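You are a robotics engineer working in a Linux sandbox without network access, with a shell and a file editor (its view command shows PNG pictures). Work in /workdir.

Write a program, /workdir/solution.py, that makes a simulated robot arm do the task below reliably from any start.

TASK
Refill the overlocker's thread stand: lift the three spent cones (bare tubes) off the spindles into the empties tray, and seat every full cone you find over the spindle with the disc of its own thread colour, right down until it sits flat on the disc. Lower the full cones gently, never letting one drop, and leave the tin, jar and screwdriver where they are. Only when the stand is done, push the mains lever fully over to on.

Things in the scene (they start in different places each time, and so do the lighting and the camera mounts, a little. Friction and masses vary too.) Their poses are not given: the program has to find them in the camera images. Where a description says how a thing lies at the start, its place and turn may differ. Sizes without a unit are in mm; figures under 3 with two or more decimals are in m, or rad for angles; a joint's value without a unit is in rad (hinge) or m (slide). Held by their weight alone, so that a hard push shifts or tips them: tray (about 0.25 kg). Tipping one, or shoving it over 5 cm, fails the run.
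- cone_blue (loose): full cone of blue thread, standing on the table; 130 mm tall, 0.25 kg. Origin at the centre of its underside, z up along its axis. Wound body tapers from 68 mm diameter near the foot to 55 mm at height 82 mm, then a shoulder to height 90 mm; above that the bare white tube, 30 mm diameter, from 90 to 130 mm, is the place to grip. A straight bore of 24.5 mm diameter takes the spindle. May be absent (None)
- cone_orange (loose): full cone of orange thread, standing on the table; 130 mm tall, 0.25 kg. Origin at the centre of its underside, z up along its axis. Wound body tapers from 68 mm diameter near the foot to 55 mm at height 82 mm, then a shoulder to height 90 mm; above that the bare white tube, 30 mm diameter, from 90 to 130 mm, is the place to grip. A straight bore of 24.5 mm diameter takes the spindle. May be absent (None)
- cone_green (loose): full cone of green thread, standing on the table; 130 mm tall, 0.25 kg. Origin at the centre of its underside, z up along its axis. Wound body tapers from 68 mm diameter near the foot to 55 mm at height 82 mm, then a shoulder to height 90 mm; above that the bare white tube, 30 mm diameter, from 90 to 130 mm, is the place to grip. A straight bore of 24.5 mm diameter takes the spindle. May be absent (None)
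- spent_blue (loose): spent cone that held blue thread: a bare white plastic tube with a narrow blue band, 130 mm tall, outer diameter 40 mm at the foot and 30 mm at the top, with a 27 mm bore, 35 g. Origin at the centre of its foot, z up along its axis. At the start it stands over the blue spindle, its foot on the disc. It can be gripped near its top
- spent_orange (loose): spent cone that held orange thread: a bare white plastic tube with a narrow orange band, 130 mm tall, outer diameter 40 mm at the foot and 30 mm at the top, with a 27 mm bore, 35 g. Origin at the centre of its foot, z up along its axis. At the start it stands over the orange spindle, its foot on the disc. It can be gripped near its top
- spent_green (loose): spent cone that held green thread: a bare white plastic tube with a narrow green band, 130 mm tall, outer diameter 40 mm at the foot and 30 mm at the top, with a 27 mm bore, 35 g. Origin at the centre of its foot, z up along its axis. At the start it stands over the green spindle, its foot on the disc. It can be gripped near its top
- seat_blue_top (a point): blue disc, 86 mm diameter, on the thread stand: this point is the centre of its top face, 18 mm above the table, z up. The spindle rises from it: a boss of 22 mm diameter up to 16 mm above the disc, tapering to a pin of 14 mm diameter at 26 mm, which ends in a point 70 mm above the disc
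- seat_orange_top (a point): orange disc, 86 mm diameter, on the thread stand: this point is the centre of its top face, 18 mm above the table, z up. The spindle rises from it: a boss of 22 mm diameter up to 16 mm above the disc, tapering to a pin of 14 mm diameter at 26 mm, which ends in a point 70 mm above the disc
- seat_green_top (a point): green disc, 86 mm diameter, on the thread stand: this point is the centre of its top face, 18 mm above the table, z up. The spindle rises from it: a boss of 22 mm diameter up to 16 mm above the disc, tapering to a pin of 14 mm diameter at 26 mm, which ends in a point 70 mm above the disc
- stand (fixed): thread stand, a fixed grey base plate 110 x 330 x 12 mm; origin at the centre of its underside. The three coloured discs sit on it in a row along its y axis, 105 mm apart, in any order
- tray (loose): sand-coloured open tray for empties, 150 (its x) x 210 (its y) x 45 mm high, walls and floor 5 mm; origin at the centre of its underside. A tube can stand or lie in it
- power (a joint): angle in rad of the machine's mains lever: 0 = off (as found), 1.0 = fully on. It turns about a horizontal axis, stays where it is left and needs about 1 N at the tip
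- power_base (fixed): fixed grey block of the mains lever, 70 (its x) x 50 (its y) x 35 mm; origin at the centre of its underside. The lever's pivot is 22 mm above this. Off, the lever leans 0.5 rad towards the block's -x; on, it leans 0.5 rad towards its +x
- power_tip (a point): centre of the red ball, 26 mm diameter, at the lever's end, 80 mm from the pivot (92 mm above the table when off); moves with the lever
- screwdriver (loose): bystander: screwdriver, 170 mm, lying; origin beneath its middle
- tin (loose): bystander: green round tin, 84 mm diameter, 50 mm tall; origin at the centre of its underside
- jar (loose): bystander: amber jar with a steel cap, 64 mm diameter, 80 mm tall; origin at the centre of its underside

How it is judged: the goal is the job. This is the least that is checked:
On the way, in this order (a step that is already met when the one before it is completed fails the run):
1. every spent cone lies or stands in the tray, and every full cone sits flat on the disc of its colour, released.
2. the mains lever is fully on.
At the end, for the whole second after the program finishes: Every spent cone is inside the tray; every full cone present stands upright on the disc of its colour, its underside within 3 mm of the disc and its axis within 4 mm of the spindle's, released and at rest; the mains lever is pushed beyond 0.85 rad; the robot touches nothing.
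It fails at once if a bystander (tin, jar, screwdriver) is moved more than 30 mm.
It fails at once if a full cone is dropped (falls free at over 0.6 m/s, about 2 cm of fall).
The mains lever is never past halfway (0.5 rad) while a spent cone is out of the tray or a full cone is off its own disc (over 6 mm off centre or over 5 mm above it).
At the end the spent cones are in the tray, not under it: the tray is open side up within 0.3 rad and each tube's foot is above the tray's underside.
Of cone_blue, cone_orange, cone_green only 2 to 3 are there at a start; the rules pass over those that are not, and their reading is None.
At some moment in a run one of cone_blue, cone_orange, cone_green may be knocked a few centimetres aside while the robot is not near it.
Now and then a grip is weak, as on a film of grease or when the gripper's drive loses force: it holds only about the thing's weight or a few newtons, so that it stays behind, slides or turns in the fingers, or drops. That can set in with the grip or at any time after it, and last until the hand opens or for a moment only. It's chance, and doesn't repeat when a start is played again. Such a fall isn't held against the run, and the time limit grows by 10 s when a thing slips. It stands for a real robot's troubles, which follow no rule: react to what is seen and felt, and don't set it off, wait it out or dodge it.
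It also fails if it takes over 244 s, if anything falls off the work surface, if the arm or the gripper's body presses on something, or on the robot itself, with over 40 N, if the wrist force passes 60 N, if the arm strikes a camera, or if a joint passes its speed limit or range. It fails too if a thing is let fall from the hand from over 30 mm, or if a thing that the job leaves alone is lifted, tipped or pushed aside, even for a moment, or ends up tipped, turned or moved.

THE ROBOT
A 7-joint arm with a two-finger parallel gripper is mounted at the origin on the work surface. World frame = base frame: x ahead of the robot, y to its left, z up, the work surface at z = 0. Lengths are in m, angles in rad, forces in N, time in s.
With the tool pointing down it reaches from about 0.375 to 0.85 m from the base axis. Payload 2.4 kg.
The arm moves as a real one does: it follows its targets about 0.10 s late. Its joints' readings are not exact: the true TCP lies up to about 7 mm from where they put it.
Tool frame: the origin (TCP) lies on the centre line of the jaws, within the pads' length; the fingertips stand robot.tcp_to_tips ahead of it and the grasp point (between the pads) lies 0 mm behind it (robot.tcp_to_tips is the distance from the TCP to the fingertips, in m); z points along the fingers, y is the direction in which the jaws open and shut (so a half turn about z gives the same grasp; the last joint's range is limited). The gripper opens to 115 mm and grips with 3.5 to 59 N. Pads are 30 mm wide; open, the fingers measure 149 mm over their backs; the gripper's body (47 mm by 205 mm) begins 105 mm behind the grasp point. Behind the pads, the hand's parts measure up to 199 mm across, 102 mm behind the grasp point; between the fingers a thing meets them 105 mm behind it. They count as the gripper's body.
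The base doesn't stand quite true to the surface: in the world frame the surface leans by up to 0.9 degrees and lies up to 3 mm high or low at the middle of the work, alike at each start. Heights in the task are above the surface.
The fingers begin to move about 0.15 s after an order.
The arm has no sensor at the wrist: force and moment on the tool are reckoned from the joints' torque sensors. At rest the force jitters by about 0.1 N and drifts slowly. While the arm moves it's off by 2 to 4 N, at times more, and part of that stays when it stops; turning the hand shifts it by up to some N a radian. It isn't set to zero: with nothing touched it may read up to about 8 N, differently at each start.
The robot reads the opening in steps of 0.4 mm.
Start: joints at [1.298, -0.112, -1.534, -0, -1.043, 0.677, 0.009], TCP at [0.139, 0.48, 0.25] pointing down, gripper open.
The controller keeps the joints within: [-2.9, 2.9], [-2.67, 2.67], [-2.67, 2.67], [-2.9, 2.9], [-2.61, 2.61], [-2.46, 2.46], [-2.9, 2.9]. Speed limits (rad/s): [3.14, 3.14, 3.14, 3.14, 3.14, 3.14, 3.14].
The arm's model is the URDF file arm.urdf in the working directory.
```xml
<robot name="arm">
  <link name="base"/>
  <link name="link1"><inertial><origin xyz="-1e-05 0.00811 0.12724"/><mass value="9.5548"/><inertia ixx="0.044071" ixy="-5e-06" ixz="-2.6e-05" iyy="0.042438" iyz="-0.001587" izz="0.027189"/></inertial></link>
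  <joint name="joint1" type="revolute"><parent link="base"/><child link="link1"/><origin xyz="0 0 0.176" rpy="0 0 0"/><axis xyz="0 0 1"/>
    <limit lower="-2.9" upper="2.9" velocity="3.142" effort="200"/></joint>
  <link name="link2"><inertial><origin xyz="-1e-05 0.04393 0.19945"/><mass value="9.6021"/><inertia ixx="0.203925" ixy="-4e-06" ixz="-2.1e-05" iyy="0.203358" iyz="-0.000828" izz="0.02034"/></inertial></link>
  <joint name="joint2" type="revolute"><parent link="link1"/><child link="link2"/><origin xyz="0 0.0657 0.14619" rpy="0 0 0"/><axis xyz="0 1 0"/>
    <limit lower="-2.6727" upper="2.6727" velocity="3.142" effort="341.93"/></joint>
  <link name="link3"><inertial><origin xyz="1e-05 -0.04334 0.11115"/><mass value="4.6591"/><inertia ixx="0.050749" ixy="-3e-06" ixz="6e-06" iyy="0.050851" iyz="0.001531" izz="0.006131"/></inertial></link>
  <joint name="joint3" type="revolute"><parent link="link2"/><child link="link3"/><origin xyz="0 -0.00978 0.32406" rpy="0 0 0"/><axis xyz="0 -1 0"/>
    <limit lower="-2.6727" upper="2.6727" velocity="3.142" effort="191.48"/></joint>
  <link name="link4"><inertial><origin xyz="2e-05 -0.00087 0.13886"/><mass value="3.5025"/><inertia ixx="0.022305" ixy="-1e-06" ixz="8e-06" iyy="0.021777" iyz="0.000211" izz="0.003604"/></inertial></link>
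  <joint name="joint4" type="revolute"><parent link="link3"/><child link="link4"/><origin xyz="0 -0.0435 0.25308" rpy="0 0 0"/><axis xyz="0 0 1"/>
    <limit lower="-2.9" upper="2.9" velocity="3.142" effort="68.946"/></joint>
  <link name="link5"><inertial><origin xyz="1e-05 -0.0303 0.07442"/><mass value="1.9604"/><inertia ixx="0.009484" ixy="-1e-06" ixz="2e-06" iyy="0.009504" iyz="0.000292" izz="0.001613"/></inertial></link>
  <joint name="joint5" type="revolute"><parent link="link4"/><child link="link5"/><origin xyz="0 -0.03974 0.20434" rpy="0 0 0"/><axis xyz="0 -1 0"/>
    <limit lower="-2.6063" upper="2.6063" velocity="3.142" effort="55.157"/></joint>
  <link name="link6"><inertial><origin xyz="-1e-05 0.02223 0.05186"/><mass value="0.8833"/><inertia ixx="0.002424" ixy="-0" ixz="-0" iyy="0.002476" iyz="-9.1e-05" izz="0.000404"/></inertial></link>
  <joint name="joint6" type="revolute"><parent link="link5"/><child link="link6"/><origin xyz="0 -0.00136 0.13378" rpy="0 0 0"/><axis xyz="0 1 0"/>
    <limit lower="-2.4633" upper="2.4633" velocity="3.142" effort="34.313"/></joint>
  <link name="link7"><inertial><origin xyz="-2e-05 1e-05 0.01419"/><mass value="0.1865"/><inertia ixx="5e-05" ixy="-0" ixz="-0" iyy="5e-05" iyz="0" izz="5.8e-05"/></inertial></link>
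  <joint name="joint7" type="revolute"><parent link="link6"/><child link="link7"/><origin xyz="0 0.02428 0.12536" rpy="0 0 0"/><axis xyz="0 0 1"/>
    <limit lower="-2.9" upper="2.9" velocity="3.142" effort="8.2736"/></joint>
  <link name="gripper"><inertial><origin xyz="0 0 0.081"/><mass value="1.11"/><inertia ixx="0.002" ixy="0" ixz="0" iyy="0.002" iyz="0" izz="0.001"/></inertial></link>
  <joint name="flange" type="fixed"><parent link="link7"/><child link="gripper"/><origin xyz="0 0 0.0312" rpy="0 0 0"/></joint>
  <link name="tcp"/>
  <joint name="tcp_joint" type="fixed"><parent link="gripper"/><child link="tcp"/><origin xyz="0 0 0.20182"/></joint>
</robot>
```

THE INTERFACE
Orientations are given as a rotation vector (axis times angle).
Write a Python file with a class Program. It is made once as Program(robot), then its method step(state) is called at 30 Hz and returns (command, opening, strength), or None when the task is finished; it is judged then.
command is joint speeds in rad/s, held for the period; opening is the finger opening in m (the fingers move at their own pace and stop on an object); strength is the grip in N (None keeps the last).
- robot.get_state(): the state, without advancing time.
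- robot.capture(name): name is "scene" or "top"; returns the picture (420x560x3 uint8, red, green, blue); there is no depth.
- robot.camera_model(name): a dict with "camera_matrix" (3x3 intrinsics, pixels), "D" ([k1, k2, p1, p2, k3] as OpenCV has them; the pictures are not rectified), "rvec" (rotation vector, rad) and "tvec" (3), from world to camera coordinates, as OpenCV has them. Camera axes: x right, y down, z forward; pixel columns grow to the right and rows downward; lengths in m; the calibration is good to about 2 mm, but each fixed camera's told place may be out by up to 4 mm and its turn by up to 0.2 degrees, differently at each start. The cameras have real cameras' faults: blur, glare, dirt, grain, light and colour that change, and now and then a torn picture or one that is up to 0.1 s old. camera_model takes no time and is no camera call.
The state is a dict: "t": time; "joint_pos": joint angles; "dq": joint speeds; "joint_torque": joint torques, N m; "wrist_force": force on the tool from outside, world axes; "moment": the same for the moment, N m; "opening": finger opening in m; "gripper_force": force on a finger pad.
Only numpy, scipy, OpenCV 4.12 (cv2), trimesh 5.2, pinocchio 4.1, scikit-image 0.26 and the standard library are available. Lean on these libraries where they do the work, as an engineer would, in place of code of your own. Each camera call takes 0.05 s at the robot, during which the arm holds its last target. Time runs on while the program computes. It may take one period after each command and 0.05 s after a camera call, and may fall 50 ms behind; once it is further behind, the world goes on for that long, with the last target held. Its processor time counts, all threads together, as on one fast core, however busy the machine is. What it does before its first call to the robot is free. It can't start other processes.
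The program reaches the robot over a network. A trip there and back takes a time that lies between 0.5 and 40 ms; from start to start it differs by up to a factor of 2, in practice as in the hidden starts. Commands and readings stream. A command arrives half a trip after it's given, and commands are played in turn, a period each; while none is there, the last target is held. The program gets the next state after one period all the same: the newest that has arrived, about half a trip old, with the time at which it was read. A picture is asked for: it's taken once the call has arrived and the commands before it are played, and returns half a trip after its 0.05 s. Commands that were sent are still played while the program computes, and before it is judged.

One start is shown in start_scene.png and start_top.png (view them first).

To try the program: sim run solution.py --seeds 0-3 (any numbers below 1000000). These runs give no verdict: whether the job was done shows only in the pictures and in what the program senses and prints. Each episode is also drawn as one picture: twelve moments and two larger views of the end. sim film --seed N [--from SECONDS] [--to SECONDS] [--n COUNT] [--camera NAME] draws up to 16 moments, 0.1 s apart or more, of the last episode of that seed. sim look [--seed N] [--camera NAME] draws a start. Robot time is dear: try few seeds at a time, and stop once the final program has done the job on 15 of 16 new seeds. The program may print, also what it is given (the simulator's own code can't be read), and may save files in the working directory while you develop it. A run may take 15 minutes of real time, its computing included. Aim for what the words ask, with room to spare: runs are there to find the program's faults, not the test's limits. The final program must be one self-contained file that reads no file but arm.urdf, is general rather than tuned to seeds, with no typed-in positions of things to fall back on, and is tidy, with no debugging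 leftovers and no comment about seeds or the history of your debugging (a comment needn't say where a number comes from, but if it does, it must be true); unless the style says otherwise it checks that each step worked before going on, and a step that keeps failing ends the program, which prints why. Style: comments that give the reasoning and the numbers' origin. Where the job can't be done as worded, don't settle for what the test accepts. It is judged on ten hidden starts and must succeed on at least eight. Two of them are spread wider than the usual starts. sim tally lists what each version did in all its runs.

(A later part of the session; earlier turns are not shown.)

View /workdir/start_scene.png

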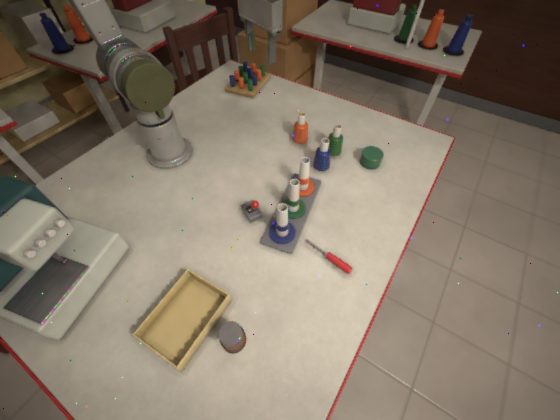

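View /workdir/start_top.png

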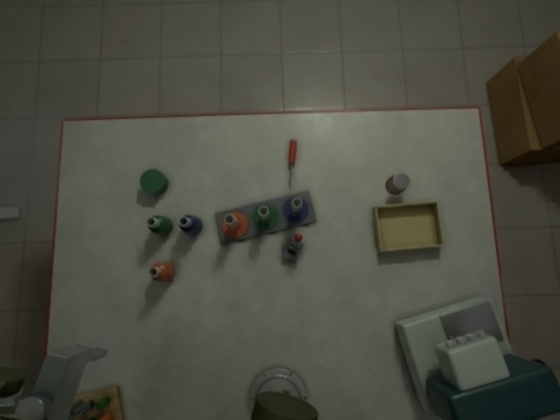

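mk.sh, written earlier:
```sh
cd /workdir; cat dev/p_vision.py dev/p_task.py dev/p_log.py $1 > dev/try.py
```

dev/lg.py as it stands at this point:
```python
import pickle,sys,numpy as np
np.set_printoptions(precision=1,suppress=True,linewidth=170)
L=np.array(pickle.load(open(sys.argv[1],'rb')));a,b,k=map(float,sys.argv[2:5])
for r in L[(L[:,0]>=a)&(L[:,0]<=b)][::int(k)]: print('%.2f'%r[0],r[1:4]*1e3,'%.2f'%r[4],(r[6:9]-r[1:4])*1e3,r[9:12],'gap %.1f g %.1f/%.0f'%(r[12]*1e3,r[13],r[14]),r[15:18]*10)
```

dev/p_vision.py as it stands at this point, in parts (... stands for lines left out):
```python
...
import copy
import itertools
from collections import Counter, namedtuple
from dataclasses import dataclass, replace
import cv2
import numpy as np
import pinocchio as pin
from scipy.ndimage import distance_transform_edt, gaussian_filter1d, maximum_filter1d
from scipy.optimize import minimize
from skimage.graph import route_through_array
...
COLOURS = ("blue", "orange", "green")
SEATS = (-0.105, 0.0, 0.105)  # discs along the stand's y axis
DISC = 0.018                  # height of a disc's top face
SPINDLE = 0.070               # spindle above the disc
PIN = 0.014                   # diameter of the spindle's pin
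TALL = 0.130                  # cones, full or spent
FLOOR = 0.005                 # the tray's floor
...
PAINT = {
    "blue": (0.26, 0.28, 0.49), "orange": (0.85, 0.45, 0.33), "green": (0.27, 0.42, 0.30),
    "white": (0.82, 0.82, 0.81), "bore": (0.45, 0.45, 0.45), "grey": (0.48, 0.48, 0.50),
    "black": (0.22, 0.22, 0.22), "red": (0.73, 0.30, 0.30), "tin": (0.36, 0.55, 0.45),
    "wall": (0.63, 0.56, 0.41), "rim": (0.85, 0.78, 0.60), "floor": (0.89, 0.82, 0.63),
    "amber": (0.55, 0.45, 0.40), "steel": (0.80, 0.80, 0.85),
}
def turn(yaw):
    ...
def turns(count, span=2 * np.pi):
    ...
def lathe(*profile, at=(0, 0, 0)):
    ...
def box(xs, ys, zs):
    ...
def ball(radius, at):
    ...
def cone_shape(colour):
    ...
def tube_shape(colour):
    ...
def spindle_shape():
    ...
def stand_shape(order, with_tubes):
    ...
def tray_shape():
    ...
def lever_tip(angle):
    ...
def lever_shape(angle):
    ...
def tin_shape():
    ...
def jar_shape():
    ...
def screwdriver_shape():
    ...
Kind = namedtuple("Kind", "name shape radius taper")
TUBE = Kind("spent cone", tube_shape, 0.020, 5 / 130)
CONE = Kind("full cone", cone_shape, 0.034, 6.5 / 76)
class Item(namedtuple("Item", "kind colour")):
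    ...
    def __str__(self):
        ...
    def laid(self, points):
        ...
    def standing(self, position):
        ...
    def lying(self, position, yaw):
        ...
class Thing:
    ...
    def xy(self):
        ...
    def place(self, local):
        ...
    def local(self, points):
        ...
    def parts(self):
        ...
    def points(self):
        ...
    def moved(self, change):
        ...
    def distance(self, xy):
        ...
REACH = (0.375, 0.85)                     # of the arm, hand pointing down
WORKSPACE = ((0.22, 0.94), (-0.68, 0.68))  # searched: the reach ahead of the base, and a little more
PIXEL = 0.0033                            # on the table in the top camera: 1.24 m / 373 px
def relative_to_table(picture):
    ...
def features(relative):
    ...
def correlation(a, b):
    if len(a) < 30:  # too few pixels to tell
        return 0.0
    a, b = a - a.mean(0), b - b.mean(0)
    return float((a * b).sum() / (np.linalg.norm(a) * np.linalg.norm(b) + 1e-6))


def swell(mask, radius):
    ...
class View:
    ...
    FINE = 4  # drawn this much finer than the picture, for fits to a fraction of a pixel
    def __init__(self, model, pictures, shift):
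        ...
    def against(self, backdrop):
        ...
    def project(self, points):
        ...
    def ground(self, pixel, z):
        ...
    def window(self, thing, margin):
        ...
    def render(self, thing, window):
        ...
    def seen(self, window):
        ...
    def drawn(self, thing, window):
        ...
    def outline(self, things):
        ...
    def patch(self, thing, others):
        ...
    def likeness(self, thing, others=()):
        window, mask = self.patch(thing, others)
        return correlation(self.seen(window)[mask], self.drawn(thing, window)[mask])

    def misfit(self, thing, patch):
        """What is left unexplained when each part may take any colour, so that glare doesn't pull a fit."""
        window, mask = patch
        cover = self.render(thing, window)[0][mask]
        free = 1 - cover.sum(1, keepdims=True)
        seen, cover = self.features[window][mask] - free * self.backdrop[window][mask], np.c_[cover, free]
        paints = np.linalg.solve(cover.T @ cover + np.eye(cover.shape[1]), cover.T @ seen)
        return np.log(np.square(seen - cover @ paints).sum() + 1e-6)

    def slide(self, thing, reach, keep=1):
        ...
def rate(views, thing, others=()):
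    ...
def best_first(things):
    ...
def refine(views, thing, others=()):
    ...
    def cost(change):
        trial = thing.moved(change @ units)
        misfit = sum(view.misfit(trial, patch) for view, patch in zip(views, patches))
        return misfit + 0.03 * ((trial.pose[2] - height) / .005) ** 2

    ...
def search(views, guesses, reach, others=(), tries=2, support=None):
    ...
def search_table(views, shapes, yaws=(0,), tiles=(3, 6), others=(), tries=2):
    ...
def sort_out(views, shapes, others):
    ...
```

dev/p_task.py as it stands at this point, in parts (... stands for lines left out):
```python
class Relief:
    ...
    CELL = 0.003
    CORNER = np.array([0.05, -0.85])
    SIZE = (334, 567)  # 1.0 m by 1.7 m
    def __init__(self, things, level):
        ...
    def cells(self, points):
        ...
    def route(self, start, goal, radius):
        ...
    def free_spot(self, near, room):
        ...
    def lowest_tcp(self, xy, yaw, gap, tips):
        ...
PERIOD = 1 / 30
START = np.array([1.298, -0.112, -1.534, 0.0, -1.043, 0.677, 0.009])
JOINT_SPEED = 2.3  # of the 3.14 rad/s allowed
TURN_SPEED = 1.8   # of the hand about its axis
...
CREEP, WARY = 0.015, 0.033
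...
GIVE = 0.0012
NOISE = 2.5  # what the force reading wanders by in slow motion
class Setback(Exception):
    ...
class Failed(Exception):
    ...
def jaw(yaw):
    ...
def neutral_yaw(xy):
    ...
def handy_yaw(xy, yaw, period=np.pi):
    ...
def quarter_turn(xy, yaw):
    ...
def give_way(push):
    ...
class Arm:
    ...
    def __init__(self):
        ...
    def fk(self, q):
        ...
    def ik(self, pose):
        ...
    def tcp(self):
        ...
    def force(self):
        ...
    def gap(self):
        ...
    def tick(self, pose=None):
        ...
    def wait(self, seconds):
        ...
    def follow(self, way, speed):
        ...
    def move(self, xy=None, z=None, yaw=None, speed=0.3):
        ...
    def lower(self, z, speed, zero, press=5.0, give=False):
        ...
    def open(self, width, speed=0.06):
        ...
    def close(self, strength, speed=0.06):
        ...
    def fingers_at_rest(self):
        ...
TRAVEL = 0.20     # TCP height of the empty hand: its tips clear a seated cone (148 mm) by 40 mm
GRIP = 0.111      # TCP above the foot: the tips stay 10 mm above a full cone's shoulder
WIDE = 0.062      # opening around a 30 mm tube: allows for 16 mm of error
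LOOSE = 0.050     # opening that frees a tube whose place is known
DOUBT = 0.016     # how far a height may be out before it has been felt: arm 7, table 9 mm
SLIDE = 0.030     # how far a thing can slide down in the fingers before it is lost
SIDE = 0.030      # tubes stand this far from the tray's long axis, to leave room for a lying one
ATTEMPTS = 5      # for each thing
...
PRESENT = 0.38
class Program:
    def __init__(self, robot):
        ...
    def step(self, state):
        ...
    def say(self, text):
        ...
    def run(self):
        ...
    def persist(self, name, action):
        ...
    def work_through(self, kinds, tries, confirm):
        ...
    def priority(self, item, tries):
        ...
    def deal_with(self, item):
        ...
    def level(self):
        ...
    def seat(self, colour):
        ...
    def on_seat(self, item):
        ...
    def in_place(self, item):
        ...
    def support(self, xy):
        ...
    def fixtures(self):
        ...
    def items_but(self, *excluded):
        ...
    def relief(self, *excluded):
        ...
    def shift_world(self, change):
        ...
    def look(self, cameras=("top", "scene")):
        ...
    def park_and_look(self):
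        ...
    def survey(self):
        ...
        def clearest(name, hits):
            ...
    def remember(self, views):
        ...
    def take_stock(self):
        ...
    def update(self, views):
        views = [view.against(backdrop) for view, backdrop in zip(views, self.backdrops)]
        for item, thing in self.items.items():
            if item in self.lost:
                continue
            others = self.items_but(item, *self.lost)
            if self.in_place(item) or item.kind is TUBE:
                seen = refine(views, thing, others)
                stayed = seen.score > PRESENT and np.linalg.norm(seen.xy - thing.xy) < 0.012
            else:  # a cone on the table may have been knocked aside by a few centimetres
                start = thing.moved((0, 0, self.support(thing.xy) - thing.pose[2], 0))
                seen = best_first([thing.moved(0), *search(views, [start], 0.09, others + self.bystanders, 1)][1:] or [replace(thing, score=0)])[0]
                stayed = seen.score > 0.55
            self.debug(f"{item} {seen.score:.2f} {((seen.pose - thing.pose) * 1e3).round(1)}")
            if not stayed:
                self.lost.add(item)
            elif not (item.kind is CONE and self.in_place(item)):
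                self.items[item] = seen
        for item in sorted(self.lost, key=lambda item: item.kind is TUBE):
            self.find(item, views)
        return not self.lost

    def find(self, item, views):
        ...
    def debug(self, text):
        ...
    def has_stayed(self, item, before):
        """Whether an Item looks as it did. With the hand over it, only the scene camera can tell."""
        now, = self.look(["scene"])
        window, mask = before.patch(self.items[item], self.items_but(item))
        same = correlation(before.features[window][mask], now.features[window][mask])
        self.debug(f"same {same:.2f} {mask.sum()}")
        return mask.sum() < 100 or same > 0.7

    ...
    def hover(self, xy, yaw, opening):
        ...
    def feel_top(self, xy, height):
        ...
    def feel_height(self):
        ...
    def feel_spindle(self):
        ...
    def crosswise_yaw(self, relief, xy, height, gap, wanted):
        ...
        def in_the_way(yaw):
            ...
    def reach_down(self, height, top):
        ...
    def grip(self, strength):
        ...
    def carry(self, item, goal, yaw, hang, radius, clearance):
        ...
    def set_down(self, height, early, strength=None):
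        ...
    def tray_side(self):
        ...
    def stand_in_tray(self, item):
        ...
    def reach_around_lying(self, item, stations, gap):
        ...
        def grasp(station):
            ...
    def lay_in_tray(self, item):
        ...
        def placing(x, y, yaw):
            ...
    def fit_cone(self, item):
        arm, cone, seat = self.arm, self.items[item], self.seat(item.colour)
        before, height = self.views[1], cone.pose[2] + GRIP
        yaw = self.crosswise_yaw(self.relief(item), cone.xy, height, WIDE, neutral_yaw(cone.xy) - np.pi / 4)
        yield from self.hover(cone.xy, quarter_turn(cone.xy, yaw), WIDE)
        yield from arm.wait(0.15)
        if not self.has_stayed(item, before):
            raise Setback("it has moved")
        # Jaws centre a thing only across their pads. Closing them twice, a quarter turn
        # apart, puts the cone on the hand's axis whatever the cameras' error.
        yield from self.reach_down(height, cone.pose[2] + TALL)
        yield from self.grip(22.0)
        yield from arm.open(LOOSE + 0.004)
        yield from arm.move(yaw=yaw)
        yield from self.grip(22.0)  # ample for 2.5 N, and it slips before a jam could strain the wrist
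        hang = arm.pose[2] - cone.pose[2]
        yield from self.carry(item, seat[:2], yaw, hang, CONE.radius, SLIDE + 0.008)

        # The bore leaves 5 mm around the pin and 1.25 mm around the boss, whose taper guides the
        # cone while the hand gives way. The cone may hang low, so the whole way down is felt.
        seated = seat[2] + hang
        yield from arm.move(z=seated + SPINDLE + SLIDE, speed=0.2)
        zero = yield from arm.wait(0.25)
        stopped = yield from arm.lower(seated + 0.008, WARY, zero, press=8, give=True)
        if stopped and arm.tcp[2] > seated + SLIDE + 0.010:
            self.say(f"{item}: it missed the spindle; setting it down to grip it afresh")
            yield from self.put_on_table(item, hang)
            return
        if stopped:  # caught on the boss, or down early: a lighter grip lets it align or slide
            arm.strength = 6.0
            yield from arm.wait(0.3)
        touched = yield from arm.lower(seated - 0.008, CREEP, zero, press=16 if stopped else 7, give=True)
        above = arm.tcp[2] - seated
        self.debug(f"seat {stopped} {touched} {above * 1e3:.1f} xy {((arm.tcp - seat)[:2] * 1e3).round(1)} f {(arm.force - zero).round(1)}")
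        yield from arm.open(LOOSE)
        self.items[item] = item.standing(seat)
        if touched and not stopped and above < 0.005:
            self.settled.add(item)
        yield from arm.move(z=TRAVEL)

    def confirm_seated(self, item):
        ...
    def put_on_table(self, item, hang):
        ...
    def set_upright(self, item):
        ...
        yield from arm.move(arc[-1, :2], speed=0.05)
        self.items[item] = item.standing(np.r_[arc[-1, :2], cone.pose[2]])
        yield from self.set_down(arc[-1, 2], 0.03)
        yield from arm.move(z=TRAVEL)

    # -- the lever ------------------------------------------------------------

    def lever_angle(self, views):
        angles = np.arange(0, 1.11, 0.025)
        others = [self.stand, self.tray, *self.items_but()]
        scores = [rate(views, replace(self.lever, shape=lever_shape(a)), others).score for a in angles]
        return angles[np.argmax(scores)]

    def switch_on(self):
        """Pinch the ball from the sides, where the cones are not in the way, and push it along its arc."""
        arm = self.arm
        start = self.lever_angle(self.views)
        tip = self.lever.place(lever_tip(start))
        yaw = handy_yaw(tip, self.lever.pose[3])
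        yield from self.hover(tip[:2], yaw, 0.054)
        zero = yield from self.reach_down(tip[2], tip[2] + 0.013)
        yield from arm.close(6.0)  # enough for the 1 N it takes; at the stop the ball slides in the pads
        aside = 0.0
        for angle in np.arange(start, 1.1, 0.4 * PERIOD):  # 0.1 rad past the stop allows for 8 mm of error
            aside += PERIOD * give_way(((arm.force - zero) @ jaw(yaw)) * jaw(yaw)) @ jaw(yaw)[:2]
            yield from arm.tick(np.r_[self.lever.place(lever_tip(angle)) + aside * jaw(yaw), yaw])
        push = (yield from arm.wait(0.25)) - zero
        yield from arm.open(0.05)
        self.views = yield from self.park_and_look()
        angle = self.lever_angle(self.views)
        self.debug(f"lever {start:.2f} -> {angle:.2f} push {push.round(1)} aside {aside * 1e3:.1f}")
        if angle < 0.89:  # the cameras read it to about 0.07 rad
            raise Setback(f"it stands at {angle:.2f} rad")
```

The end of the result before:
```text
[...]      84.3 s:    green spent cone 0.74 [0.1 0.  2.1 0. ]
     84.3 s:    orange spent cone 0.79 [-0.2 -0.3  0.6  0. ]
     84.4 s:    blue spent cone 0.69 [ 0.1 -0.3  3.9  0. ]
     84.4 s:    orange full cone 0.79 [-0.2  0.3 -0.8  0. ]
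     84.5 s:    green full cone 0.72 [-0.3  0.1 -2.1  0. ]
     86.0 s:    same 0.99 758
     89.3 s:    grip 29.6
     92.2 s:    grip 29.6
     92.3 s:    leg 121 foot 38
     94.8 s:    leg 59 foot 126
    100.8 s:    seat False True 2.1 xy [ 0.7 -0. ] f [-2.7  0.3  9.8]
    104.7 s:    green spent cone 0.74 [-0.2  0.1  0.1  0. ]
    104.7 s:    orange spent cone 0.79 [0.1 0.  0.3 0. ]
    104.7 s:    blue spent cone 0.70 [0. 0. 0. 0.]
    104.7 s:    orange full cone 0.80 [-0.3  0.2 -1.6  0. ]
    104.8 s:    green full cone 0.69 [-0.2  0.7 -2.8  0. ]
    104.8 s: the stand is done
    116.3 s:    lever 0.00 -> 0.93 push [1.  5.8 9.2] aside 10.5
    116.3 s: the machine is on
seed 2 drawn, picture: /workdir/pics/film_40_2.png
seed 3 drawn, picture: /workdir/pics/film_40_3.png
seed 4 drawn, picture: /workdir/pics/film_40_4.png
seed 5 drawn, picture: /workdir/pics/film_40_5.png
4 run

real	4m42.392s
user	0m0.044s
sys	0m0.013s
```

```bash
cd /workdir; python3 dev/lg.py data/log_-0.03259.pkl 107.2 112.5 4; cat > dev/lv.py <<'E'
import sys,pickle;sys.path.insert(0,'dev')
from p_vision import *
rows=[]
for n in ('-0.05274','-0.02906','-0.03207','-0.03259'):
    P,M,S=pickle.load(open('data/log_%s.pklp'%n,'rb'))
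    def views(k): return [View(M[c],[p[2] for p in k if p[1]==c],S[c]) for c in ('top','scene')]
    V0,V1=views(P[:6]),views(P[-6:])
    l=search_table(V0,[lever_shape(0)],turns(14),(2,4))[0]
    b=[refine(V,Thing([('red',ball(.013,(0,0,0)))],np.r_[l.place(lever_tip(a)),0])) for V,a in ((V0,0),(V1,1))]
    print(l.pose.round(4),[(l.local(x.pose[:3])*1e3).round(1) for x in b], (refine(V1,replace(l,shape=lever_shape(1))).pose-l.pose).round(4))
    row=[]
    for k,V,a in ((P[:6],V0,0),(P[-6:],V1,1)):
      for v,c in zip(V,('top','scene')):
        t=replace(l,shape=lever_shape(a));o=v.project([*t.xy,.05]).astype(int)-22
        im=cv2.undistort([p[2] for p in k if p[1]==c][0],v.K,M[c]['D'])
        im=cv2.resize(im[o[1]:o[1]+44,o[0]:o[0]+44,::-1],None,fx=7,fy=7,interpolation=cv2.INTER_CUBIC)
        for p,pts in t.parts(): cv2.polylines(im,[cv2.convexHull((((v.project(pts)-o)*7+3)*16).astype(np.int32))],True,(0,255,255),1,cv2.LINE_AA,4)
        row.append(im)
    rows.append(np.hstack(row))
cv2.imwrite('pics/b.png',np.vstack(rows))
E
python3 dev/lv.py
```

View /workdir/pics/b.png

```text
107.22 [464.2  92.9 115.9] -2.82 [-370.9   23.8  948.1] [-2.8 -1.   0.1] gap 0.0 g 22.0/-1 [-3.1 -2.9]
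107.36 [464.2  92.9 114.8] -2.82 [-370.7   23.7  787. ] [-2.5 -1.7  0.1] gap 0.0 g 22.0/-1 [-2.2 -2.2]
107.49 [464.2  92.9 110.4] -2.82 [-370.8   23.1 1526.3] [-2.1 -0.5  0.1] gap 0.0 g 22.0/-1 [-3.7 -1.7]
107.62 [464.2  92.9 106. ] -2.82 [-371.2   17.6  862.1] [-2.6 -1.   0.1] gap 0.0 g 22.0/-1 [-3.2 -2.5]
107.76 [464.2  92.9 101.6] -2.82 [-371.4   12.7 2117.6] [-1.8 -0.4  0.1] gap 0.0 g 22.0/-1 [-6.9  0.2]
107.89 [464.2  92.9  97.2] -2.82 [-371.4    8.2 1344. ] [-1.6 -0.9  0.1] gap 0.0 g 22.0/-0 [-3.7 -0.7]
108.03 [464.2  92.9  92.8] -2.82 [-371.4    3.8 1800.9] [-2.4 -1.1  0.1] gap 0.0 g 22.0/-1 [-4.6 -1.5]
108.16 [464.2  92.9  88.4] -2.82 [-371.4   -0.7 1787.5] [-1.1 -1.9  0.1] gap 0.0 g 22.0/-0 [-3.8  0.8]
108.29 [464.2  92.9  84. ] -2.82 [-371.4   -5.1 1029.2] [-1.5 -1.5  0.1] gap 0.0 g 22.0/-0 [-2.1 -0.6]
108.42 [464.2  92.9  83.9] -2.82 [-371.5   -9.  2241.2] [-1.6 -1.9  0.1] gap 0.0 g 22.0/-0 [-6.   0.6]
108.56 [464.2  92.9  83.9] -2.82 [-371.4   -8.9 1877.1] [-1.7 -1.2  0.1] gap 0.0 g 6.0/-0 [-3.9 -0.6]
108.69 [464.2  92.9  83.9] -2.82 [-371.4   -9.2 2117.7] [-1.7 -1.2  0.1] gap 0.0 g 6.0/-0 [-5.8  0.3]
108.83 [464.2  92.9  83.9] -2.82 [-371.4   -9.2 1724.7] [-1.9 -1.4  0. ] gap 0.0 g 6.0/-0 [-4.4 -0.5]
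108.96 [464.2  92.9  83.9] -2.82 [-371.4   -9.  1772.1] [-1.9 -1.4  0. ] gap 0.0 g 6.0/-0 [-4.1 -0.7]
109.09 [464.2  92.9  83.9] -2.82 [-371.4   -9.1 1792.4] [-2.3 -1.4  0. ] gap 0.0 g 6.0/-1 [-4.2 -0.8]
109.22 [464.2  92.9  83.9] -2.82 [-371.8   -9.1 2368.6] [-3.7 -2.2  0. ] gap 6149.3 g 6.0/-1 [-6.7 -1.6]
109.36 [464.2  92.9  83.9] -2.82 [-371.9   -9.1 2851.5] [-4.2 -1.2  0. ] gap 6000.2 g 6.0/-1 [-7.7 -0.9]
109.49 [464.2  92.9  83.9] -2.82 [-371.8   -9.1 2854.2] [-4.7 -1.6  0. ] gap 5999.8 g 6.0/-1 [-7.6 -1.2]
109.62 [463.4  92.6  84.4] -2.82 [-371.    -8.8 2753.2] [-4.6 -1.2  0. ] gap 6000.0 g 6.0/-1 [-7.6 -1.5]
109.76 [459.7  91.4  86.3] -2.82 [-367.4   -7.6 3691.1] [-4.1 -1.9  0. ] gap 6000.6 g 6.0/-1 [-9.  -1.2]
109.89 [456.   90.2  88. ] -2.82 [-364.5   -4.3 3137.2] [-4.  -3.8  0. ] gap 6000.0 g 6.0/-1 [-6.5 -2.8]
110.03 [452.2  88.9  89.5] -2.82 [-361.6   -0.9 2411.9] [-0.2 -3.   0. ] gap 6000.1 g 6.0/-0 [-7.4  0.6]
110.16 [448.3  87.6  90.7] -2.82 [-358.7    2.1 2102.3] [ 1.3 -2.4  0. ] gap 5999.3 g 6.0/0 [-7.9  0. ]
110.29 [444.3  86.5  91.8] -2.82 [-355.6    4.5  770.1] [ 2.6 -3.9  0. ] gap 5999.8 g 6.0/0 [-2.5 -2.2]
110.42 [440.2  85.7  92.6] -2.82 [-352.3    6.3  263.9] [ 3.8 -4.3  0. ] gap 5997.9 g 6.0/1 [-0.3 -2.1]
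110.56 [436.   85.   93.2] -2.82 [-348.9    7.8  -42.3] [ 4.7 -4.   0. ] gap 6002.6 g 6.0/1 [-0.5 -1.6]
110.69 [431.7  84.4  93.5] -2.82 [-345.4    9.1  486.7] [ 4.8 -3.7  0. ] gap 5998.4 g 6.0/1 [-2.8 -0.9]
110.83 [427.4  83.8  93.7] -2.82 [-341.9   10.1  711.1] [ 5.1 -4.1  0. ] gap 5997.7 g 6.0/1 [-2.3 -0.4]
110.96 [423.1  83.1  93.6] -2.82 [-338.5   10.9 1447.5] [ 4.7 -4.1  0. ] gap 6000.7 g 6.0/1 [-5.2 -0.6]
111.09 [418.9  82.4  93.3] -2.82 [-335.1   11.5 1421.2] [ 4.2 -4.4  0. ] gap 5999.0 g 6.0/1 [-5.  -1.7]
111.22 [414.7  81.7  92.8] -2.82 [-331.6   12.  1187.7] [ 4.3 -4.2  0. ] gap 6000.9 g 6.0/1 [-3.1 -2.3]
111.36 [410.5  80.9  92. ] -2.82 [-328.3   12.4 2759.6] [ 4.2 -4.   0. ] gap 5994.0 g 6.0/1 [-8.1 -0.6]
111.49 [406.4  80.2  91. ] -2.82 [-324.9   12.4 2256.9] [ 4.2 -4.1  0. ] gap 5996.6 g 6.0/1 [-5.4 -1.6]
111.62 [402.3  79.5  89.8] -2.82 [-321.6   12.3 1329.1] [ 4.8 -3.2  0. ] gap 6003.4 g 6.0/1 [-3.6 -2.1]
111.76 [398.2  78.9  88.4] -2.82 [-318.4   11.8 1164.6] [ 6.1 -2.1  0. ] gap 6000.0 g 6.0/1 [-4.8  0. ]
111.89 [394.2  78.5  86.7] -2.82 [-315.2   10.8 1696. ] [ 5.4 -2.6  0. ] gap 5997.9 g 6.0/1 [-4.5 -0.5]
112.03 [390.3  78.1  84.9] -2.82 [-312.1    9.8 1507.4] [ 5.1 -1.8  0. ] gap 6002.7 g 6.0/1 [-4.  -1.1]
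112.16 [386.6  77.5  82.9] -2.82 [-309.     8.6  456.5] [ 3.4 -0.9  0. ] gap 6001.1 g 6.0/0 [-2.3 -4.1]
112.29 [383.   76.8  80.6] -2.82 [-306.1    7.3  382.2] [2.7 4.5 0. ] gap 5991.5 g 6.0/0 [-3.1 -4.9]
112.42 [382.1  76.7  80. ] -2.82 [-305.2    7.4 1838. ] [3.3 8.3 0. ] gap 6000.3 g 6.0/1 [-5.7 -3.9]
[ 0.4135  0.0941 -0.008  -2.8912] [array([-38.4,  -0.6,  90.2]), array([35.3, -8.9, 93.1])] [ 0.0014  0.0017 -0.0007 -0.2242]
[ 0.4117 -0.126  -0.0098 -3.1474] [array([-37.7,   0. ,  90.5]), array([34.9, -9.2, 94.8])] [ 0.0009 -0.0024  0.0016 -0.3166]
[ 0.4547  0.0982 -0.0081 -2.9891] [array([-37.8,  -0.2,  91.2]), array([37.1, -1. , 91.5])] [ 0.0018  0.0011 -0.0003 -0.0201]
[ 0.4281  0.0799 -0.0075 -2.8005] [array([-37.9,  -0.6,  91.7]), array([ 35.4, -10.5,  93.1])] [ 1.300e-03  8.000e-04  2.000e-04 -2.753e-01]
```

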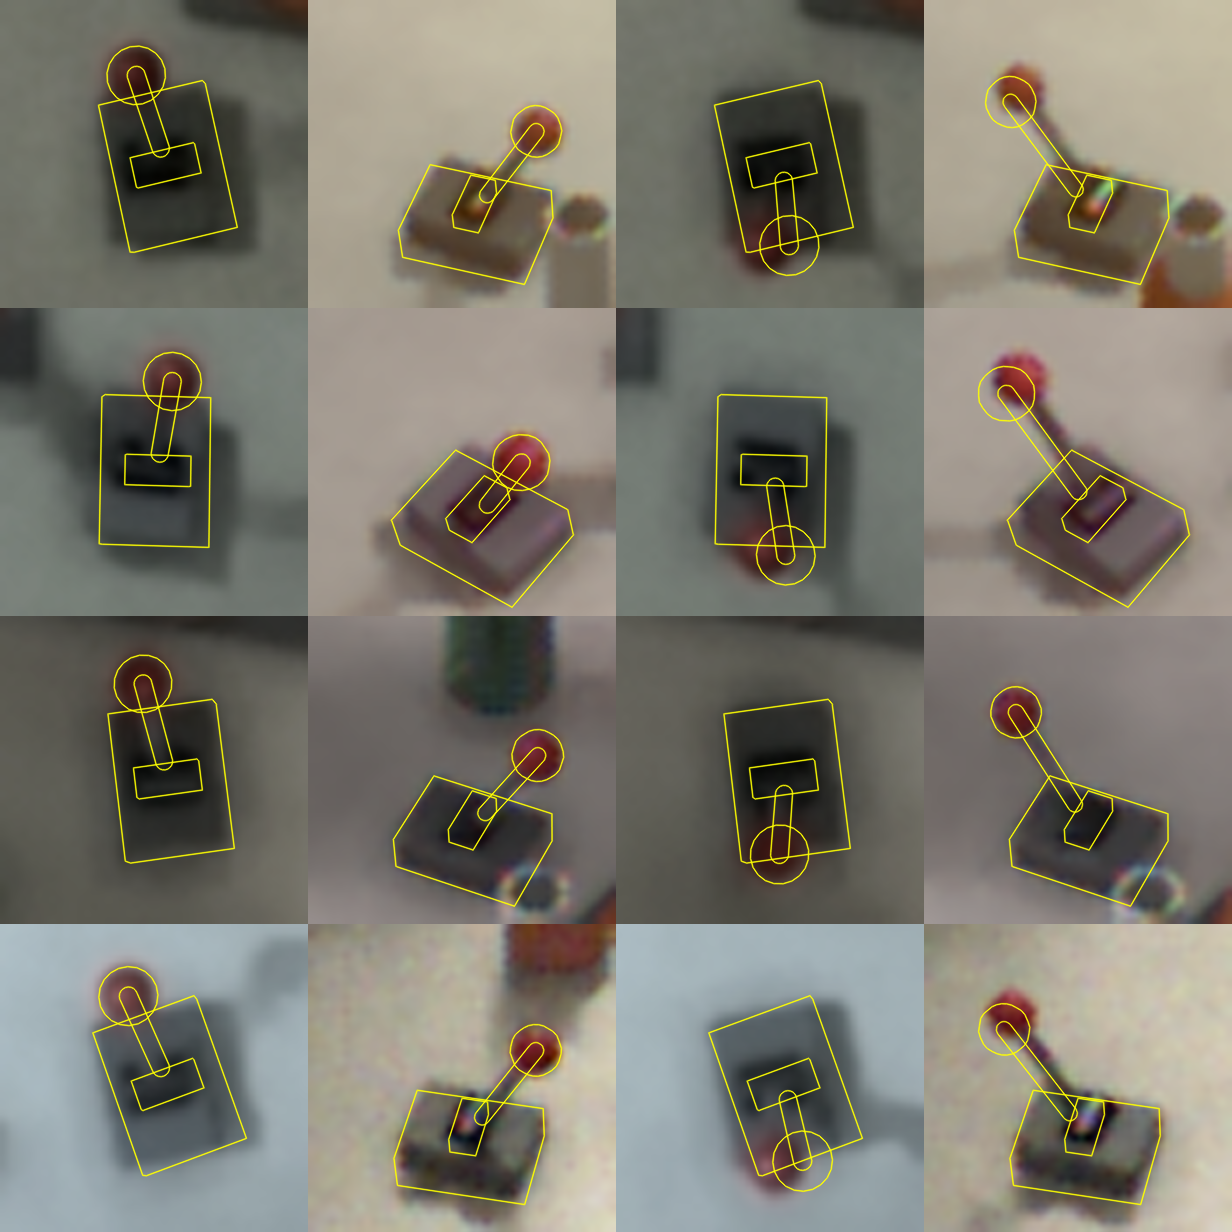

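```bash
cd /workdir; sed -i 's/r\[6:9\]/r[5:8]/; s/r\[9:12\]/r[8:11]/; s/(r\[12\]\*1e3,r\[13\],r\[14\]),r\[15:18\]/(r[11]*1e3,r[12],r[13]),r[14:17]/' dev/lg.py; cat > dev/lv.py <<'E'
import sys,pickle;sys.path.insert(0,'dev')
from p_vision import *
np.set_printoptions(precision=2,suppress=True,linewidth=170)
for n in ('-0.01921','-0.05274','-0.02906','-0.03207','-0.03259'):
    P,M,S=pickle.load(open('data/log_%s.pklp'%n,'rb'))
    def views(k): return [View(M[c],[p[2] for p in k if p[1]==c],S[c]) for c in ('top','scene')]
    V0,V1=views(P[:6]),views(P[-6:])
    l=search_table(V0,[lever_shape(0)],turns(14),(2,4))[0]
    b=[refine(V,Thing([('red',ball(.013,(0,0,0)))],np.r_[l.place(lever_tip(a)),0])) for V,a in ((V0,0),(V1,1))]
    c=l.local(b[1].pose[:3])-l.local(b[0].pose[:3]);print('true',np.arctan2(c[1],c[0]).round(3),np.linalg.norm(c))
    d=np.arange(-.3,.3,.02)
    def about(x):
        t=l.moved((0,0,0,x)); return t.moved(np.r_[l.place(lever_tip(0))-t.place(lever_tip(0)),0])
    for v in V0:
        p=v.patch(l,[]);m=np.array([v.misfit(about(x),p) for x in d]);k=np.array([v.likeness(about(x)) for x in d])
        bl=lambda t:replace(t,shape=t.shape[:2]);p=v.patch(bl(l),[b[0]])
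        m2=np.array([v.misfit(bl(about(x)),p) for x in d])
        print('  ',d[m.argmin()].round(2),d[k.argmax()].round(2),d[m2.argmin()].round(2))
    blk=refine(V0,bl(l),[b[0]]); e=l.local(blk.pose[:3])-l.local(b[0].pose[:3]); print('  block',blk.pose[3]-l.pose[3],np.arctan2(e[1],e[0]),e*1e3)
E
python3 dev/lv.py
```

```text
true -0.042 0.0732379688644041
   0.0 0.0 0.0
   0.0 0.0 0.0
  block -0.05306610207708662 0.03063796153124062 [ 32.95   1.01 -92.12]
true -0.112 0.07424215458280872
   0.0 0.0 -0.02
   0.0 0.0 -0.04
  block -0.16608413850906922 -0.011508478808707086 [ 38.15  -0.44 -91.4 ]
true -0.126 0.07331684888626094
   -0.04 -0.02 -0.04
   -0.02 0.0 -0.02
  block 0.028268995082622705 -0.03463963901079136 [ 36.65  -1.27 -91.35]
true -0.011 0.07489763417567345
   0.0 0.0 0.0
   0.04 0.06 0.06
  block 0.01506600836460903 -0.0026802904820003065 [ 35.42  -0.09 -92.67]
true -0.135 0.07395309978225785
   0.0 0.0 0.0
   0.06 0.06 0.06
  block -0.11090717089923574 0.023870692283250085 [ 36.01   0.86 -92.94]
```

```bash
cd /workdir; python3 - <<'E'
import re
def sub(f,a,b):
    s=open(f).read(); assert s.count(a)==1,(a,s.count(a)); open(f,'w').write(s.replace(a,b))
v='dev/p_vision.py';t='dev/p_task.py'
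sub(v,'''        window, mask = self.patch(thing, others)
        return correlation(self.seen(window)[mask], self.drawn(thing, window)[mask])
''','''        """Up to 1. Half is for the right colours, half for the outline alone, which tinted glare can't spoil."""
        window, mask = patch = self.patch(thing, others)
        seen = self.seen(window)[mask]
        if len(seen) < 30:  # too few pixels to tell
            return 0.0
        explained = 1 - self.misfit(thing, patch) / (np.square(seen - seen.mean(0)).sum() + 1e-6)
        return (correlation(seen, self.drawn(thing, window)[mask]) + max(explained, 0)) / 2
''')
sub(v,'''    if len(a) < 30:  # too few pixels to tell
        return 0.0
''','')
sub(v,"return np.log(np.square(seen - cover @ paints).sum() + 1e-6)","return np.square(seen - cover @ paints).sum() + 1e-6")
sub(v,"misfit = sum(view.misfit(trial, patch) for","misfit = sum(np.log(view.misfit(trial, patch)) for")
sub(t,'''        same = correlation(before.features[window][mask], now.features[window][mask])
        self.debug(f"same {same:.2f} {mask.sum()}")
        return mask.sum() < 100 or same > 0.7
''','''        return mask.sum() < 100 or correlation(before.features[window][mask], now.features[window][mask]) > 0.7
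''')
s=open(t).read()
a=s.index("            if self.in_place(item) or item.kind is TUBE:"); b=s.index("            self.debug(f\"{item} {seen.score")
s=s[:a]+'''            start = thing.moved((0, 0, self.support(thing.xy) - thing.pose[2], 0))
            seen = refine(views, start, others)
            if item.kind is CONE and not self.on_seat(item):  # it may have been knocked a few centimetres
                seen = best_first([seen, *search(views, [start], 0.09, others + self.bystanders, 1)])[0]
            stayed = seen.score > max(PRESENT, 0.8 * thing.score)
'''+s[b:]
a=s.index("    def lever_angle"); b=s.index("    def switch_on")
s=s[:a]+'''    def lever_angle(self, views):
        """From how far the ball is from its place when off; the block's turn is less well seen than that."""
        guesses = [Thing([("red", ball(.013, (0, 0, 0)))], np.r_[self.lever.place(lever_tip(a)), 0])
                   for a in np.linspace(0, 1, 5)]
        hits = search(views, guesses, 0.015, self.items_but())
        if not hits or hits[0].score < 0.25:
            raise Failed("can't find the lever's ball")
        chord = np.linalg.norm(hits[0].pose[:3] - self.lever.place(lever_tip(0)))
        self.debug(f"ball {hits[0].score:.2f}")
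        return 2 * np.arcsin(min(chord / (2 * .080), 1))

'''+s[b:]
s=s.replace("if angle < 0.89:  # the cameras read it to about 0.07 rad","if angle < 0.90:  # at its stop, the cameras read 0.95 to 0.98 in trials")
s=s.replace("self.lower(seated - 0.008","self.lower(seated - 0.012").replace("arm.lower(seated - 0.008","arm.lower(seated - 0.012")
open(t,'w').write(s)
E
cat > dev/p_sab.py <<'E'

# development only: open the hand in mid-carry to exercise the recovery
_L = Program
class Program(_L):
    KIND='TUBE'
    def __init__(self, robot):
        super().__init__(robot)
        self.rng=np.random.default_rng(int(abs(robot.camera_model('top')['tvec'][0])*1e6)); self.dropped=set()
    def carry(self,item,goal,*a):
        g=super().carry(item,goal,*a)
        if item.kind is not globals()[self.KIND] or item in self.dropped or len(self.dropped)>=3:
            return (yield from g)
        self.dropped.add(item); d0=np.linalg.norm(self.arm.pose[:2]-goal); f=self.rng.uniform(.02,.95); n=0
        for c in g:
            if n or np.linalg.norm(self.arm.pose[:2]-goal)<f*d0:
                n+=1; c=(c[0],0.05,c[2])
                if n==9:
                    g.close(); self.arm.holding=False; self.arm.opening=.05; raise Setback('TEST DROP')
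            yield c
    def feel_spindle(self):
        yield from self.take_stock()
        self.say(str({str(i):self.in_place(i) for i in self.items})); raise Failed('test over')
E
sh dev/mk.sh dev/p_sab.py; time sim run dev/try.py --seeds 6-7
```

```text
seed 6: ran (128.41 s, 16.78 s of it while the program computed)
  peaks (forces smoothed over 0.04 s; joint_speed as a share of its limit): {'wrist_N': 10.11, 'joint_speed': 0.73}
  printed:
    data/log_-0.05236.pkl
      5.0 s: discs: green, orange, blue; full cones: blue, orange, green
      9.9 s:    height -5.8
     14.8 s:    grip 31.2
     14.9 s:    leg 168 foot 113
     18.1 s: green spent cone: TEST DROP
     21.1 s:    orange spent cone 0.88 [0.8 0.3 4.1 0. ]
     21.1 s:    blue spent cone 0.80 [0.9 0.7 1.7 0. ]
     21.3 s:    blue full cone 0.78 [14.7 61.  -1.2  0. ]
     21.4 s:    orange full cone 0.18 [-2.2  0.8  5.8  0. ]
     21.5 s:    green full cone 0.72 [ 0.7 -0.8  0.8  0. ]
     22.3 s:    find orange full cone 0.49L[ 0.345 -0.501 -0.004 -0.024] 0.24S[ 0.684  0.182 -0.003  0.   ] 0.20S[ 0.436 -0.45  -0.002  0.   ] 0.12S[ 0.653 -0.182  0.012  0.   ]
     22.3 s: the orange full cone lies at [ 0.345 -0.501]
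     23.0 s:    find green spent cone 0.36S[ 0.653 -0.182  0.012  0.   ] 0.32S[ 0.437 -0.486 -0.006  0.   ] 0.25S[ 0.409 -0.196 -0.004  0.   ] 0.03L[ 0.662 -0.172  0.022 -5.057]
     23.0 s: the green spent cone stands at [ 0.653 -0.182]
     28.6 s:    grip 0.4
     30.0 s: green spent cone: the fingers closed to 0 mm, which is no tube
     33.5 s:    orange spent cone 0.88 [-0.  -0.2  0.1  0. ]
     33.5 s:    blue spent cone 0.80 [-0.1  0.2  0.8  0. ]
     33.6 s:    blue full cone 0.79 [0.5 0.3 0.1 0. ]
     33.8 s:    orange full cone 0.50 [ -0.1   1.9   0.3 -21.6]
     33.9 s:    green full cone 0.72 [-0.6  0.8 -0.8  0. ]
     34.5 s:    find green spent cone 0.39S[ 0.653 -0.182  0.012  0.   ] 0.25L[ 0.32   0.135 -0.007 -3.364] 0.23L[ 0.349  0.163 -0.005  1.679] 0.21S[ 0.356  0.114 -0.005  0.   ]
     34.5 s: the green spent cone stands at [ 0.653 -0.182]
     40.1 s:    grip 0.4
     41.5 s: green spent cone: the fingers closed to 0 mm, which is no tube
     45.0 s:    orange spent cone 0.88 [-0.1  0.1  0.4  0. ]
     45.0 s:    blue spent cone 0.80 [-0.1 -0.3  0.3  0. ]
     45.1 s:    blue full cone 0.78 [-0.1 -0.1  0.3  0. ]
     45.3 s:    orange full cone 0.49 [ 3.3 -1.3 -3.7 -5.3]
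     45.3 s:    green full cone 0.72 [ 0.  -0.2  0.2  0. ]
     46.0 s:    find green spent cone 0.38S[ 0.653 -0.182  0.012  0.   ] 0.16L[ 0.463  0.126 -0.004 -0.001] 0.03S[ 0.442 -0.402 -0.001  0.   ] 0.01L[ 0.401 -0.391  0.001 -0.804]
     46.0 s: the green spent cone stands at [ 0.653 -0.182]
     51.1 s:    grip 30.8
     51.1 s:    leg 234 foot 113
     53.2 s: orange spent cone: TEST DROP
     56.1 s:    green spent cone 0.38 [-3.  -0.8 -7.8  0. ]
     56.1 s:    blue spent cone 0.80 [ 0.2  0.3 -1.6  0. ]
     56.2 s:    blue full cone 0.79 [-0.4 -0.4 -0.2  0. ]
     56.4 s:    orange full cone 0.49 [ 5.2  0.5  5.1 85.3]
     56.5 s:    green full cone 0.72 [-0.2 -0.5  0.4  0. ]
     57.3 s:    find green spent cone 0.34S[ 0.653 -0.182  0.012  0.   ] 0.25S[ 0.658 -0.077  0.012  0.   ] 0.22L[ 0.46  -0.231 -0.    -4.165] 0.19L[ 0.743  0.142 -0.005  0.295]
     57.3 s: the green spent cone stands at [ 0.653 -0.182]
     58.0 s:    find orange spent cone 0.82L[ 0.492 -0.236 -0.007  0.655] 0.76L[ 0.441 -0.275 -0.007 -2.492] 0.45S[ 0.467 -0.258 -0.006  0.   ] 0.37S[ 0.658 -0.077  0.012  0.   ]
     58.0 s: the orange spent cone lies at [ 0.492 -0.236]
     63.2 s:    grip 30.8
     63.2 s:    leg 366 foot 113
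     64.1 s: blue spent cone: it slipped out of the fingers
     67.0 s:    green spent cone 0.39 [-2.  -2.5 -9.6  0. ]
     67.1 s:    orange spent cone 0.82 [-0.5  0.7  0.4 43.4]
     67.2 s:    blue full cone 0.79 [ 0.5  0.5 -0.2  0. ]
     67.4 s:    orange full cone 0.50 [ -0.5  -0.3   0.6 -16. ]
     67.5 s:    green full cone 0.73 [0.  0.1 1.  0. ]
     68.2 s:    find blue spent cone 0.81S[0.663 0.028 0.014 0.   ] 0.80S[0.663 0.028 0.012 0.   ] 0.50L[0.665 0.026 0.009 0.481] 0.42L[ 0.708  0.041  0.013 -2.849]
     68.2 s: the blue spent cone stands at [0.663 0.028]
     73.4 s:    grip 30.8
     73.4 s:    leg 367 foot 113
     82.6 s:    set down True 6.4 gap 30.8
     88.6 s:    grip 0.4
     89.9 s: green spent cone: the fingers closed to 0 mm, which is no tube
     93.5 s:    orange spent cone 0.82 [-0.4  0.9  0.8 23.6]
     93.6 s:    blue spent cone 0.73 [ 4.5 -5.6  5.7  0. ]
     93.7 s:    blue full cone 0.79 [-0.3 -0.5  0.3  0. ]
     93.9 s:    orange full cone 0.48 [ -2.4  -1.1  -2.6 -50.1]
     94.0 s:    green full cone 0.72 [ 0.   0.2 -0.3  0. ]
     94.8 s:    find green spent cone 0.46L[ 0.56  -0.57  -0.007 -2.245] 0.40L[ 0.61  -0.562 -0.009 -0.609] 0.37S[ 0.653 -0.182  0.012  0.   ] 0.31S[ 0.575 -0.538 -0.013  0.   ]
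     94.8 s: the green spent cone lies at [ 0.56 -0.57]
     94.8 s:    lying grasp short 0 station 0.065
    100.2 s:    grip 41.0
    100.4 s:    leg 46 foot 25
    101.7 s:    leg 87 foot 166
    107.2 s:    set down True 4.8 gap 40.6
    111.8 s:    green spent cone 0.43 [ -6.1 -11.5   0.4 262.6]
    111.8 s:    orange spent cone 0.58 [ 6.7 10.6 14.2 -9.5]
    111.8 s:    blue spent cone 0.30 [-2.1  7.2 -7.9  0. ]
    112.0 s:    blue full cone 0.79 [ 0.3  0.5 -0.3  0. ]
    112.3 s:    orange full cone 0.44 [ 28.  -38.6   6.7 464.3]
    112.4 s:    green full cone 0.73 [ 0.1  0.3 -1.4  0. ]
    113.2 s:    find blue spent cone 0.65S[ 0.475 -0.512  0.     0.   ] 0.60L[ 0.508 -0.54  -0.001 -0.535] 0.57S[ 0.363 -0.328 -0.01   0.   ] 0.53L[ 4.600e-01 -5.350e-01 -2.000e-03 -2.321e+00]
    113.2 s: the blue spent cone stands at [ 0.475 -0.512]
    113.2 s:    lying grasp short 0 station 0.095
    120.0 s:    grip 0.4
    121.3 s: green spent cone: the fingers closed to 0 mm, which is no tube
    125.8 s:    orange spent cone 0.58 [  0.5  -1.    0.  -39.2]
    125.8 s:    blue spent cone 0.62 [-0.3 -1.   2.3  0. ]
    125.9 s:    blue full cone 0.79 [-0.2 -0.2  1.3  0. ]
    126.2 s:    orange full cone 0.42 [ -1.7   2.7   3.1 -61.6]
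    126.3 s:    green full cone 0.73 [-0.2 -0.5  1.4  0. ]
    127.1 s:    find green spent cone 0.43L[ 0.585 -0.524 -0.008  1.079] 0.42L[ 0.577 -0.521 -0.009  1.254] 0.39S[ 0.567 -0.55  -0.015  0.   ] 0.38S[ 0.569 -0.55  -0.01   0.   ]
    127.1 s: the green spent cone lies at [ 0.585 -0.524]
    127.1 s: giving up: the green spent cone is still not in place after 5 attempts
seed 7: ran (99.13 s, 13.2 s of it while the program computed)
  peaks (forces smoothed over 0.04 s; joint_speed as a share of its limit): {'wrist_N': 10.83, 'joint_speed': 0.57}
  printed:
    data/log_-0.03534.pkl
      4.7 s: discs: blue, orange, green; full cones: orange, green
      9.3 s:    height -7.3
     14.4 s:    grip 31.2
     14.4 s:    leg 184 foot 113
     17.2 s: blue spent cone: TEST DROP
     20.1 s:    orange spent cone 0.80 [2.  1.5 2.7 0. ]
     20.1 s:    green spent cone 0.66 [0.7 0.6 1.3 0. ]
     20.2 s:    orange full cone 0.82 [-0.  -0.1  0.2  0. ]
     20.3 s:    green full cone 0.74 [ 0.3  0.5 -0.9  0. ]
     21.1 s:    find blue spent cone 0.73L[ 0.59  -0.372  0.     1.611] 0.72L[ 0.594 -0.438  0.005 -1.472] 0.32S[ 0.593 -0.408 -0.013  0.   ] 0.27S[0.54  0.01  0.011 0.   ]
     21.1 s: the blue spent cone lies at [ 0.59  -0.372]
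     25.8 s:    grip 31.6
     25.8 s:    leg 225 foot 113
     28.5 s: orange spent cone: TEST DROP
     31.2 s:    blue spent cone 0.74 [-1.9 -0.1 -1.2  5.5]
     31.2 s:    green spent cone 0.66 [-0.1 -0.2  0.6  0. ]
     31.3 s:    orange full cone 0.82 [-49.9 -24.9   0.2   0. ]
     31.4 s:    green full cone 0.73 [-0.  -0.3  0.8  0. ]
     32.2 s:    find orange spent cone 0.52S[ 0.663  0.011 -0.004  0.   ] 0.37S[0.552 0.114 0.011 0.   ] 0.32S[0.532 0.102 0.012 0.   ] 0.08L[0.453 0.15  0.017 1.642]
     32.2 s: the orange spent cone stands at [0.663 0.011]
     37.7 s:    grip 0.4
     39.1 s: orange spent cone: the fingers closed to 0 mm, which is no tube
     42.7 s:    blue spent cone 0.75 [  1.4  -0.    0.6 -22.5]
     42.8 s:    green spent cone 0.66 [ 0.1  0.1 -0.3  0. ]
     42.9 s:    orange full cone 0.83 [ 0.1 -0.2  0.2  0. ]
     43.0 s:    green full cone 0.73 [ 0.1 -0.   0.1  0. ]
     43.6 s:    find orange spent cone 0.76L[ 0.658 -0.026 -0.011 -1.694] 0.60L[ 0.693  0.024 -0.007  0.478] 0.53S[ 0.663  0.01  -0.003  0.   ] 0.11S[ 0.774 -0.127 -0.006  0.   ]
     43.6 s: the orange spent cone lies at [ 0.658 -0.026]
     48.3 s:    grip 31.2
     48.4 s:    leg 265 foot 113
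     53.1 s: green spent cone: TEST DROP
     55.9 s:    blue spent cone 0.62 [  0.5   0.2  -0.8 -22.9]
     56.0 s:    orange spent cone 0.77 [ 0.5  0.1  0.  38.5]
     56.0 s:    orange full cone 0.83 [ 0.2 -0.   0.1  0. ]
     56.1 s:    green full cone 0.74 [-0.  -0.   0.3  0. ]
     56.9 s:    find green spent cone 0.33S[0.565 0.218 0.011 0.   ] 0.21L[ 0.651 -0.31  -0.007 -1.188] 0.11S[ 0.389 -0.461 -0.008  0.   ] 0.06S[0.54  0.01  0.011 0.   ]
     56.9 s: the green spent cone stands at [0.565 0.218]
     61.9 s:    grip 0.4
     63.2 s: green spent cone: the fingers closed to 0 mm, which is no tube
     66.1 s:    blue spent cone 0.63 [  0.2  -0.1  -0.2 -10.2]
     66.2 s:    orange spent cone 0.77 [ 1.2  0.3 -0.3 30.3]
     66.3 s:    orange full cone 0.83 [-0.3  0.6 -1.   0. ]
     66.3 s:    green full cone 0.74 [ 0.   0.  -0.3  0. ]
     67.1 s:    find green spent cone 0.33S[0.565 0.218 0.011 0.   ] 0.31S[0.554 0.208 0.012 0.   ] 0.14L[ 0.612 -0.151 -0.006  1.359] 0.13L[ 0.623 -0.143 -0.009  0.328]
     67.1 s: the green spent cone stands at [0.565 0.218]
     72.1 s:    grip 0.4
     73.5 s: green spent cone: the fingers closed to 0 mm, which is no tube
     76.4 s:    blue spent cone 0.63 [-0.5 -0.2 -0.2  3.9]
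     76.4 s:    orange spent cone 0.77 [ 2.  -0.6 -0.3 64.2]
     76.5 s:    orange full cone 0.83 [-0.  -0.4  0.3  0. ]
     76.6 s:    green full cone 0.74 [-0.1 -0.   0.   0. ]
     77.5 s:    find green spent cone 0.33S[0.565 0.218 0.011 0.   ] 0.09S[ 0.608 -0.085 -0.007  0.   ] 0.05L[ 0.611  0.312  0.009 -3.828] 0.04L[ 0.302 -0.134 -0.008  0.182]
     77.5 s: the green spent cone stands at [0.565 0.218]
     82.5 s:    grip 0.4
     83.8 s: green spent cone: the fingers closed to 0 mm, which is no tube
     86.8 s:    blue spent cone 0.63 [ 0.6  0.2  0.3 -1.8]
     86.8 s:    orange spent cone 0.77 [ 0.7 -0.  -0.2 18.6]
     86.9 s:    orange full cone 0.83 [0.1 0.1 0.3 0. ]
     87.0 s:    green full cone 0.74 [-0.2 -0.1 -0.   0. ]
     87.7 s:    find green spent cone 0.33S[0.565 0.218 0.011 0.   ] 0.32S[0.554 0.21  0.01  0.   ] 0.09L[ 0.664  0.273  0.011 -1.049] 0.09S[ 0.642 -0.158 -0.01   0.   ]
     87.7 s: the green spent cone stands at [0.565 0.218]
     92.7 s:    grip 0.4
     94.1 s: green spent cone: the fingers closed to 0 mm, which is no tube
     96.9 s:    blue spent cone 0.63 [-0.1  0.  -0.2  1.8]
     97.0 s:    orange spent cone 0.76 [ 2.  -0.3  0.6 55.1]
     97.1 s:    orange full cone 0.83 [-0.1 -0.3 -0.8  0. ]
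     97.1 s:    green full cone 0.74 [-0.   0.7 -0.4  0. ]
     97.8 s:    find green spent cone 0.33S[0.565 0.218 0.011 0.   ] 0.31S[0.553 0.208 0.011 0.   ] 0.08L[ 0.811  0.528 -0.007  2.294] 0.06L[ 0.836  0.462 -0.009 -1.871]
     97.8 s: the green spent cone stands at [0.565 0.218]
     97.8 s: giving up: the green spent cone is still not in place after 5 attempts
seed 6 drawn, picture: /workdir/pics/film_42_6.png
seed 7 drawn, picture: /workdir/pics/film_42_7.png
2 run

real	5m33.318s
user	0m0.040s
sys	0m0.020s
```

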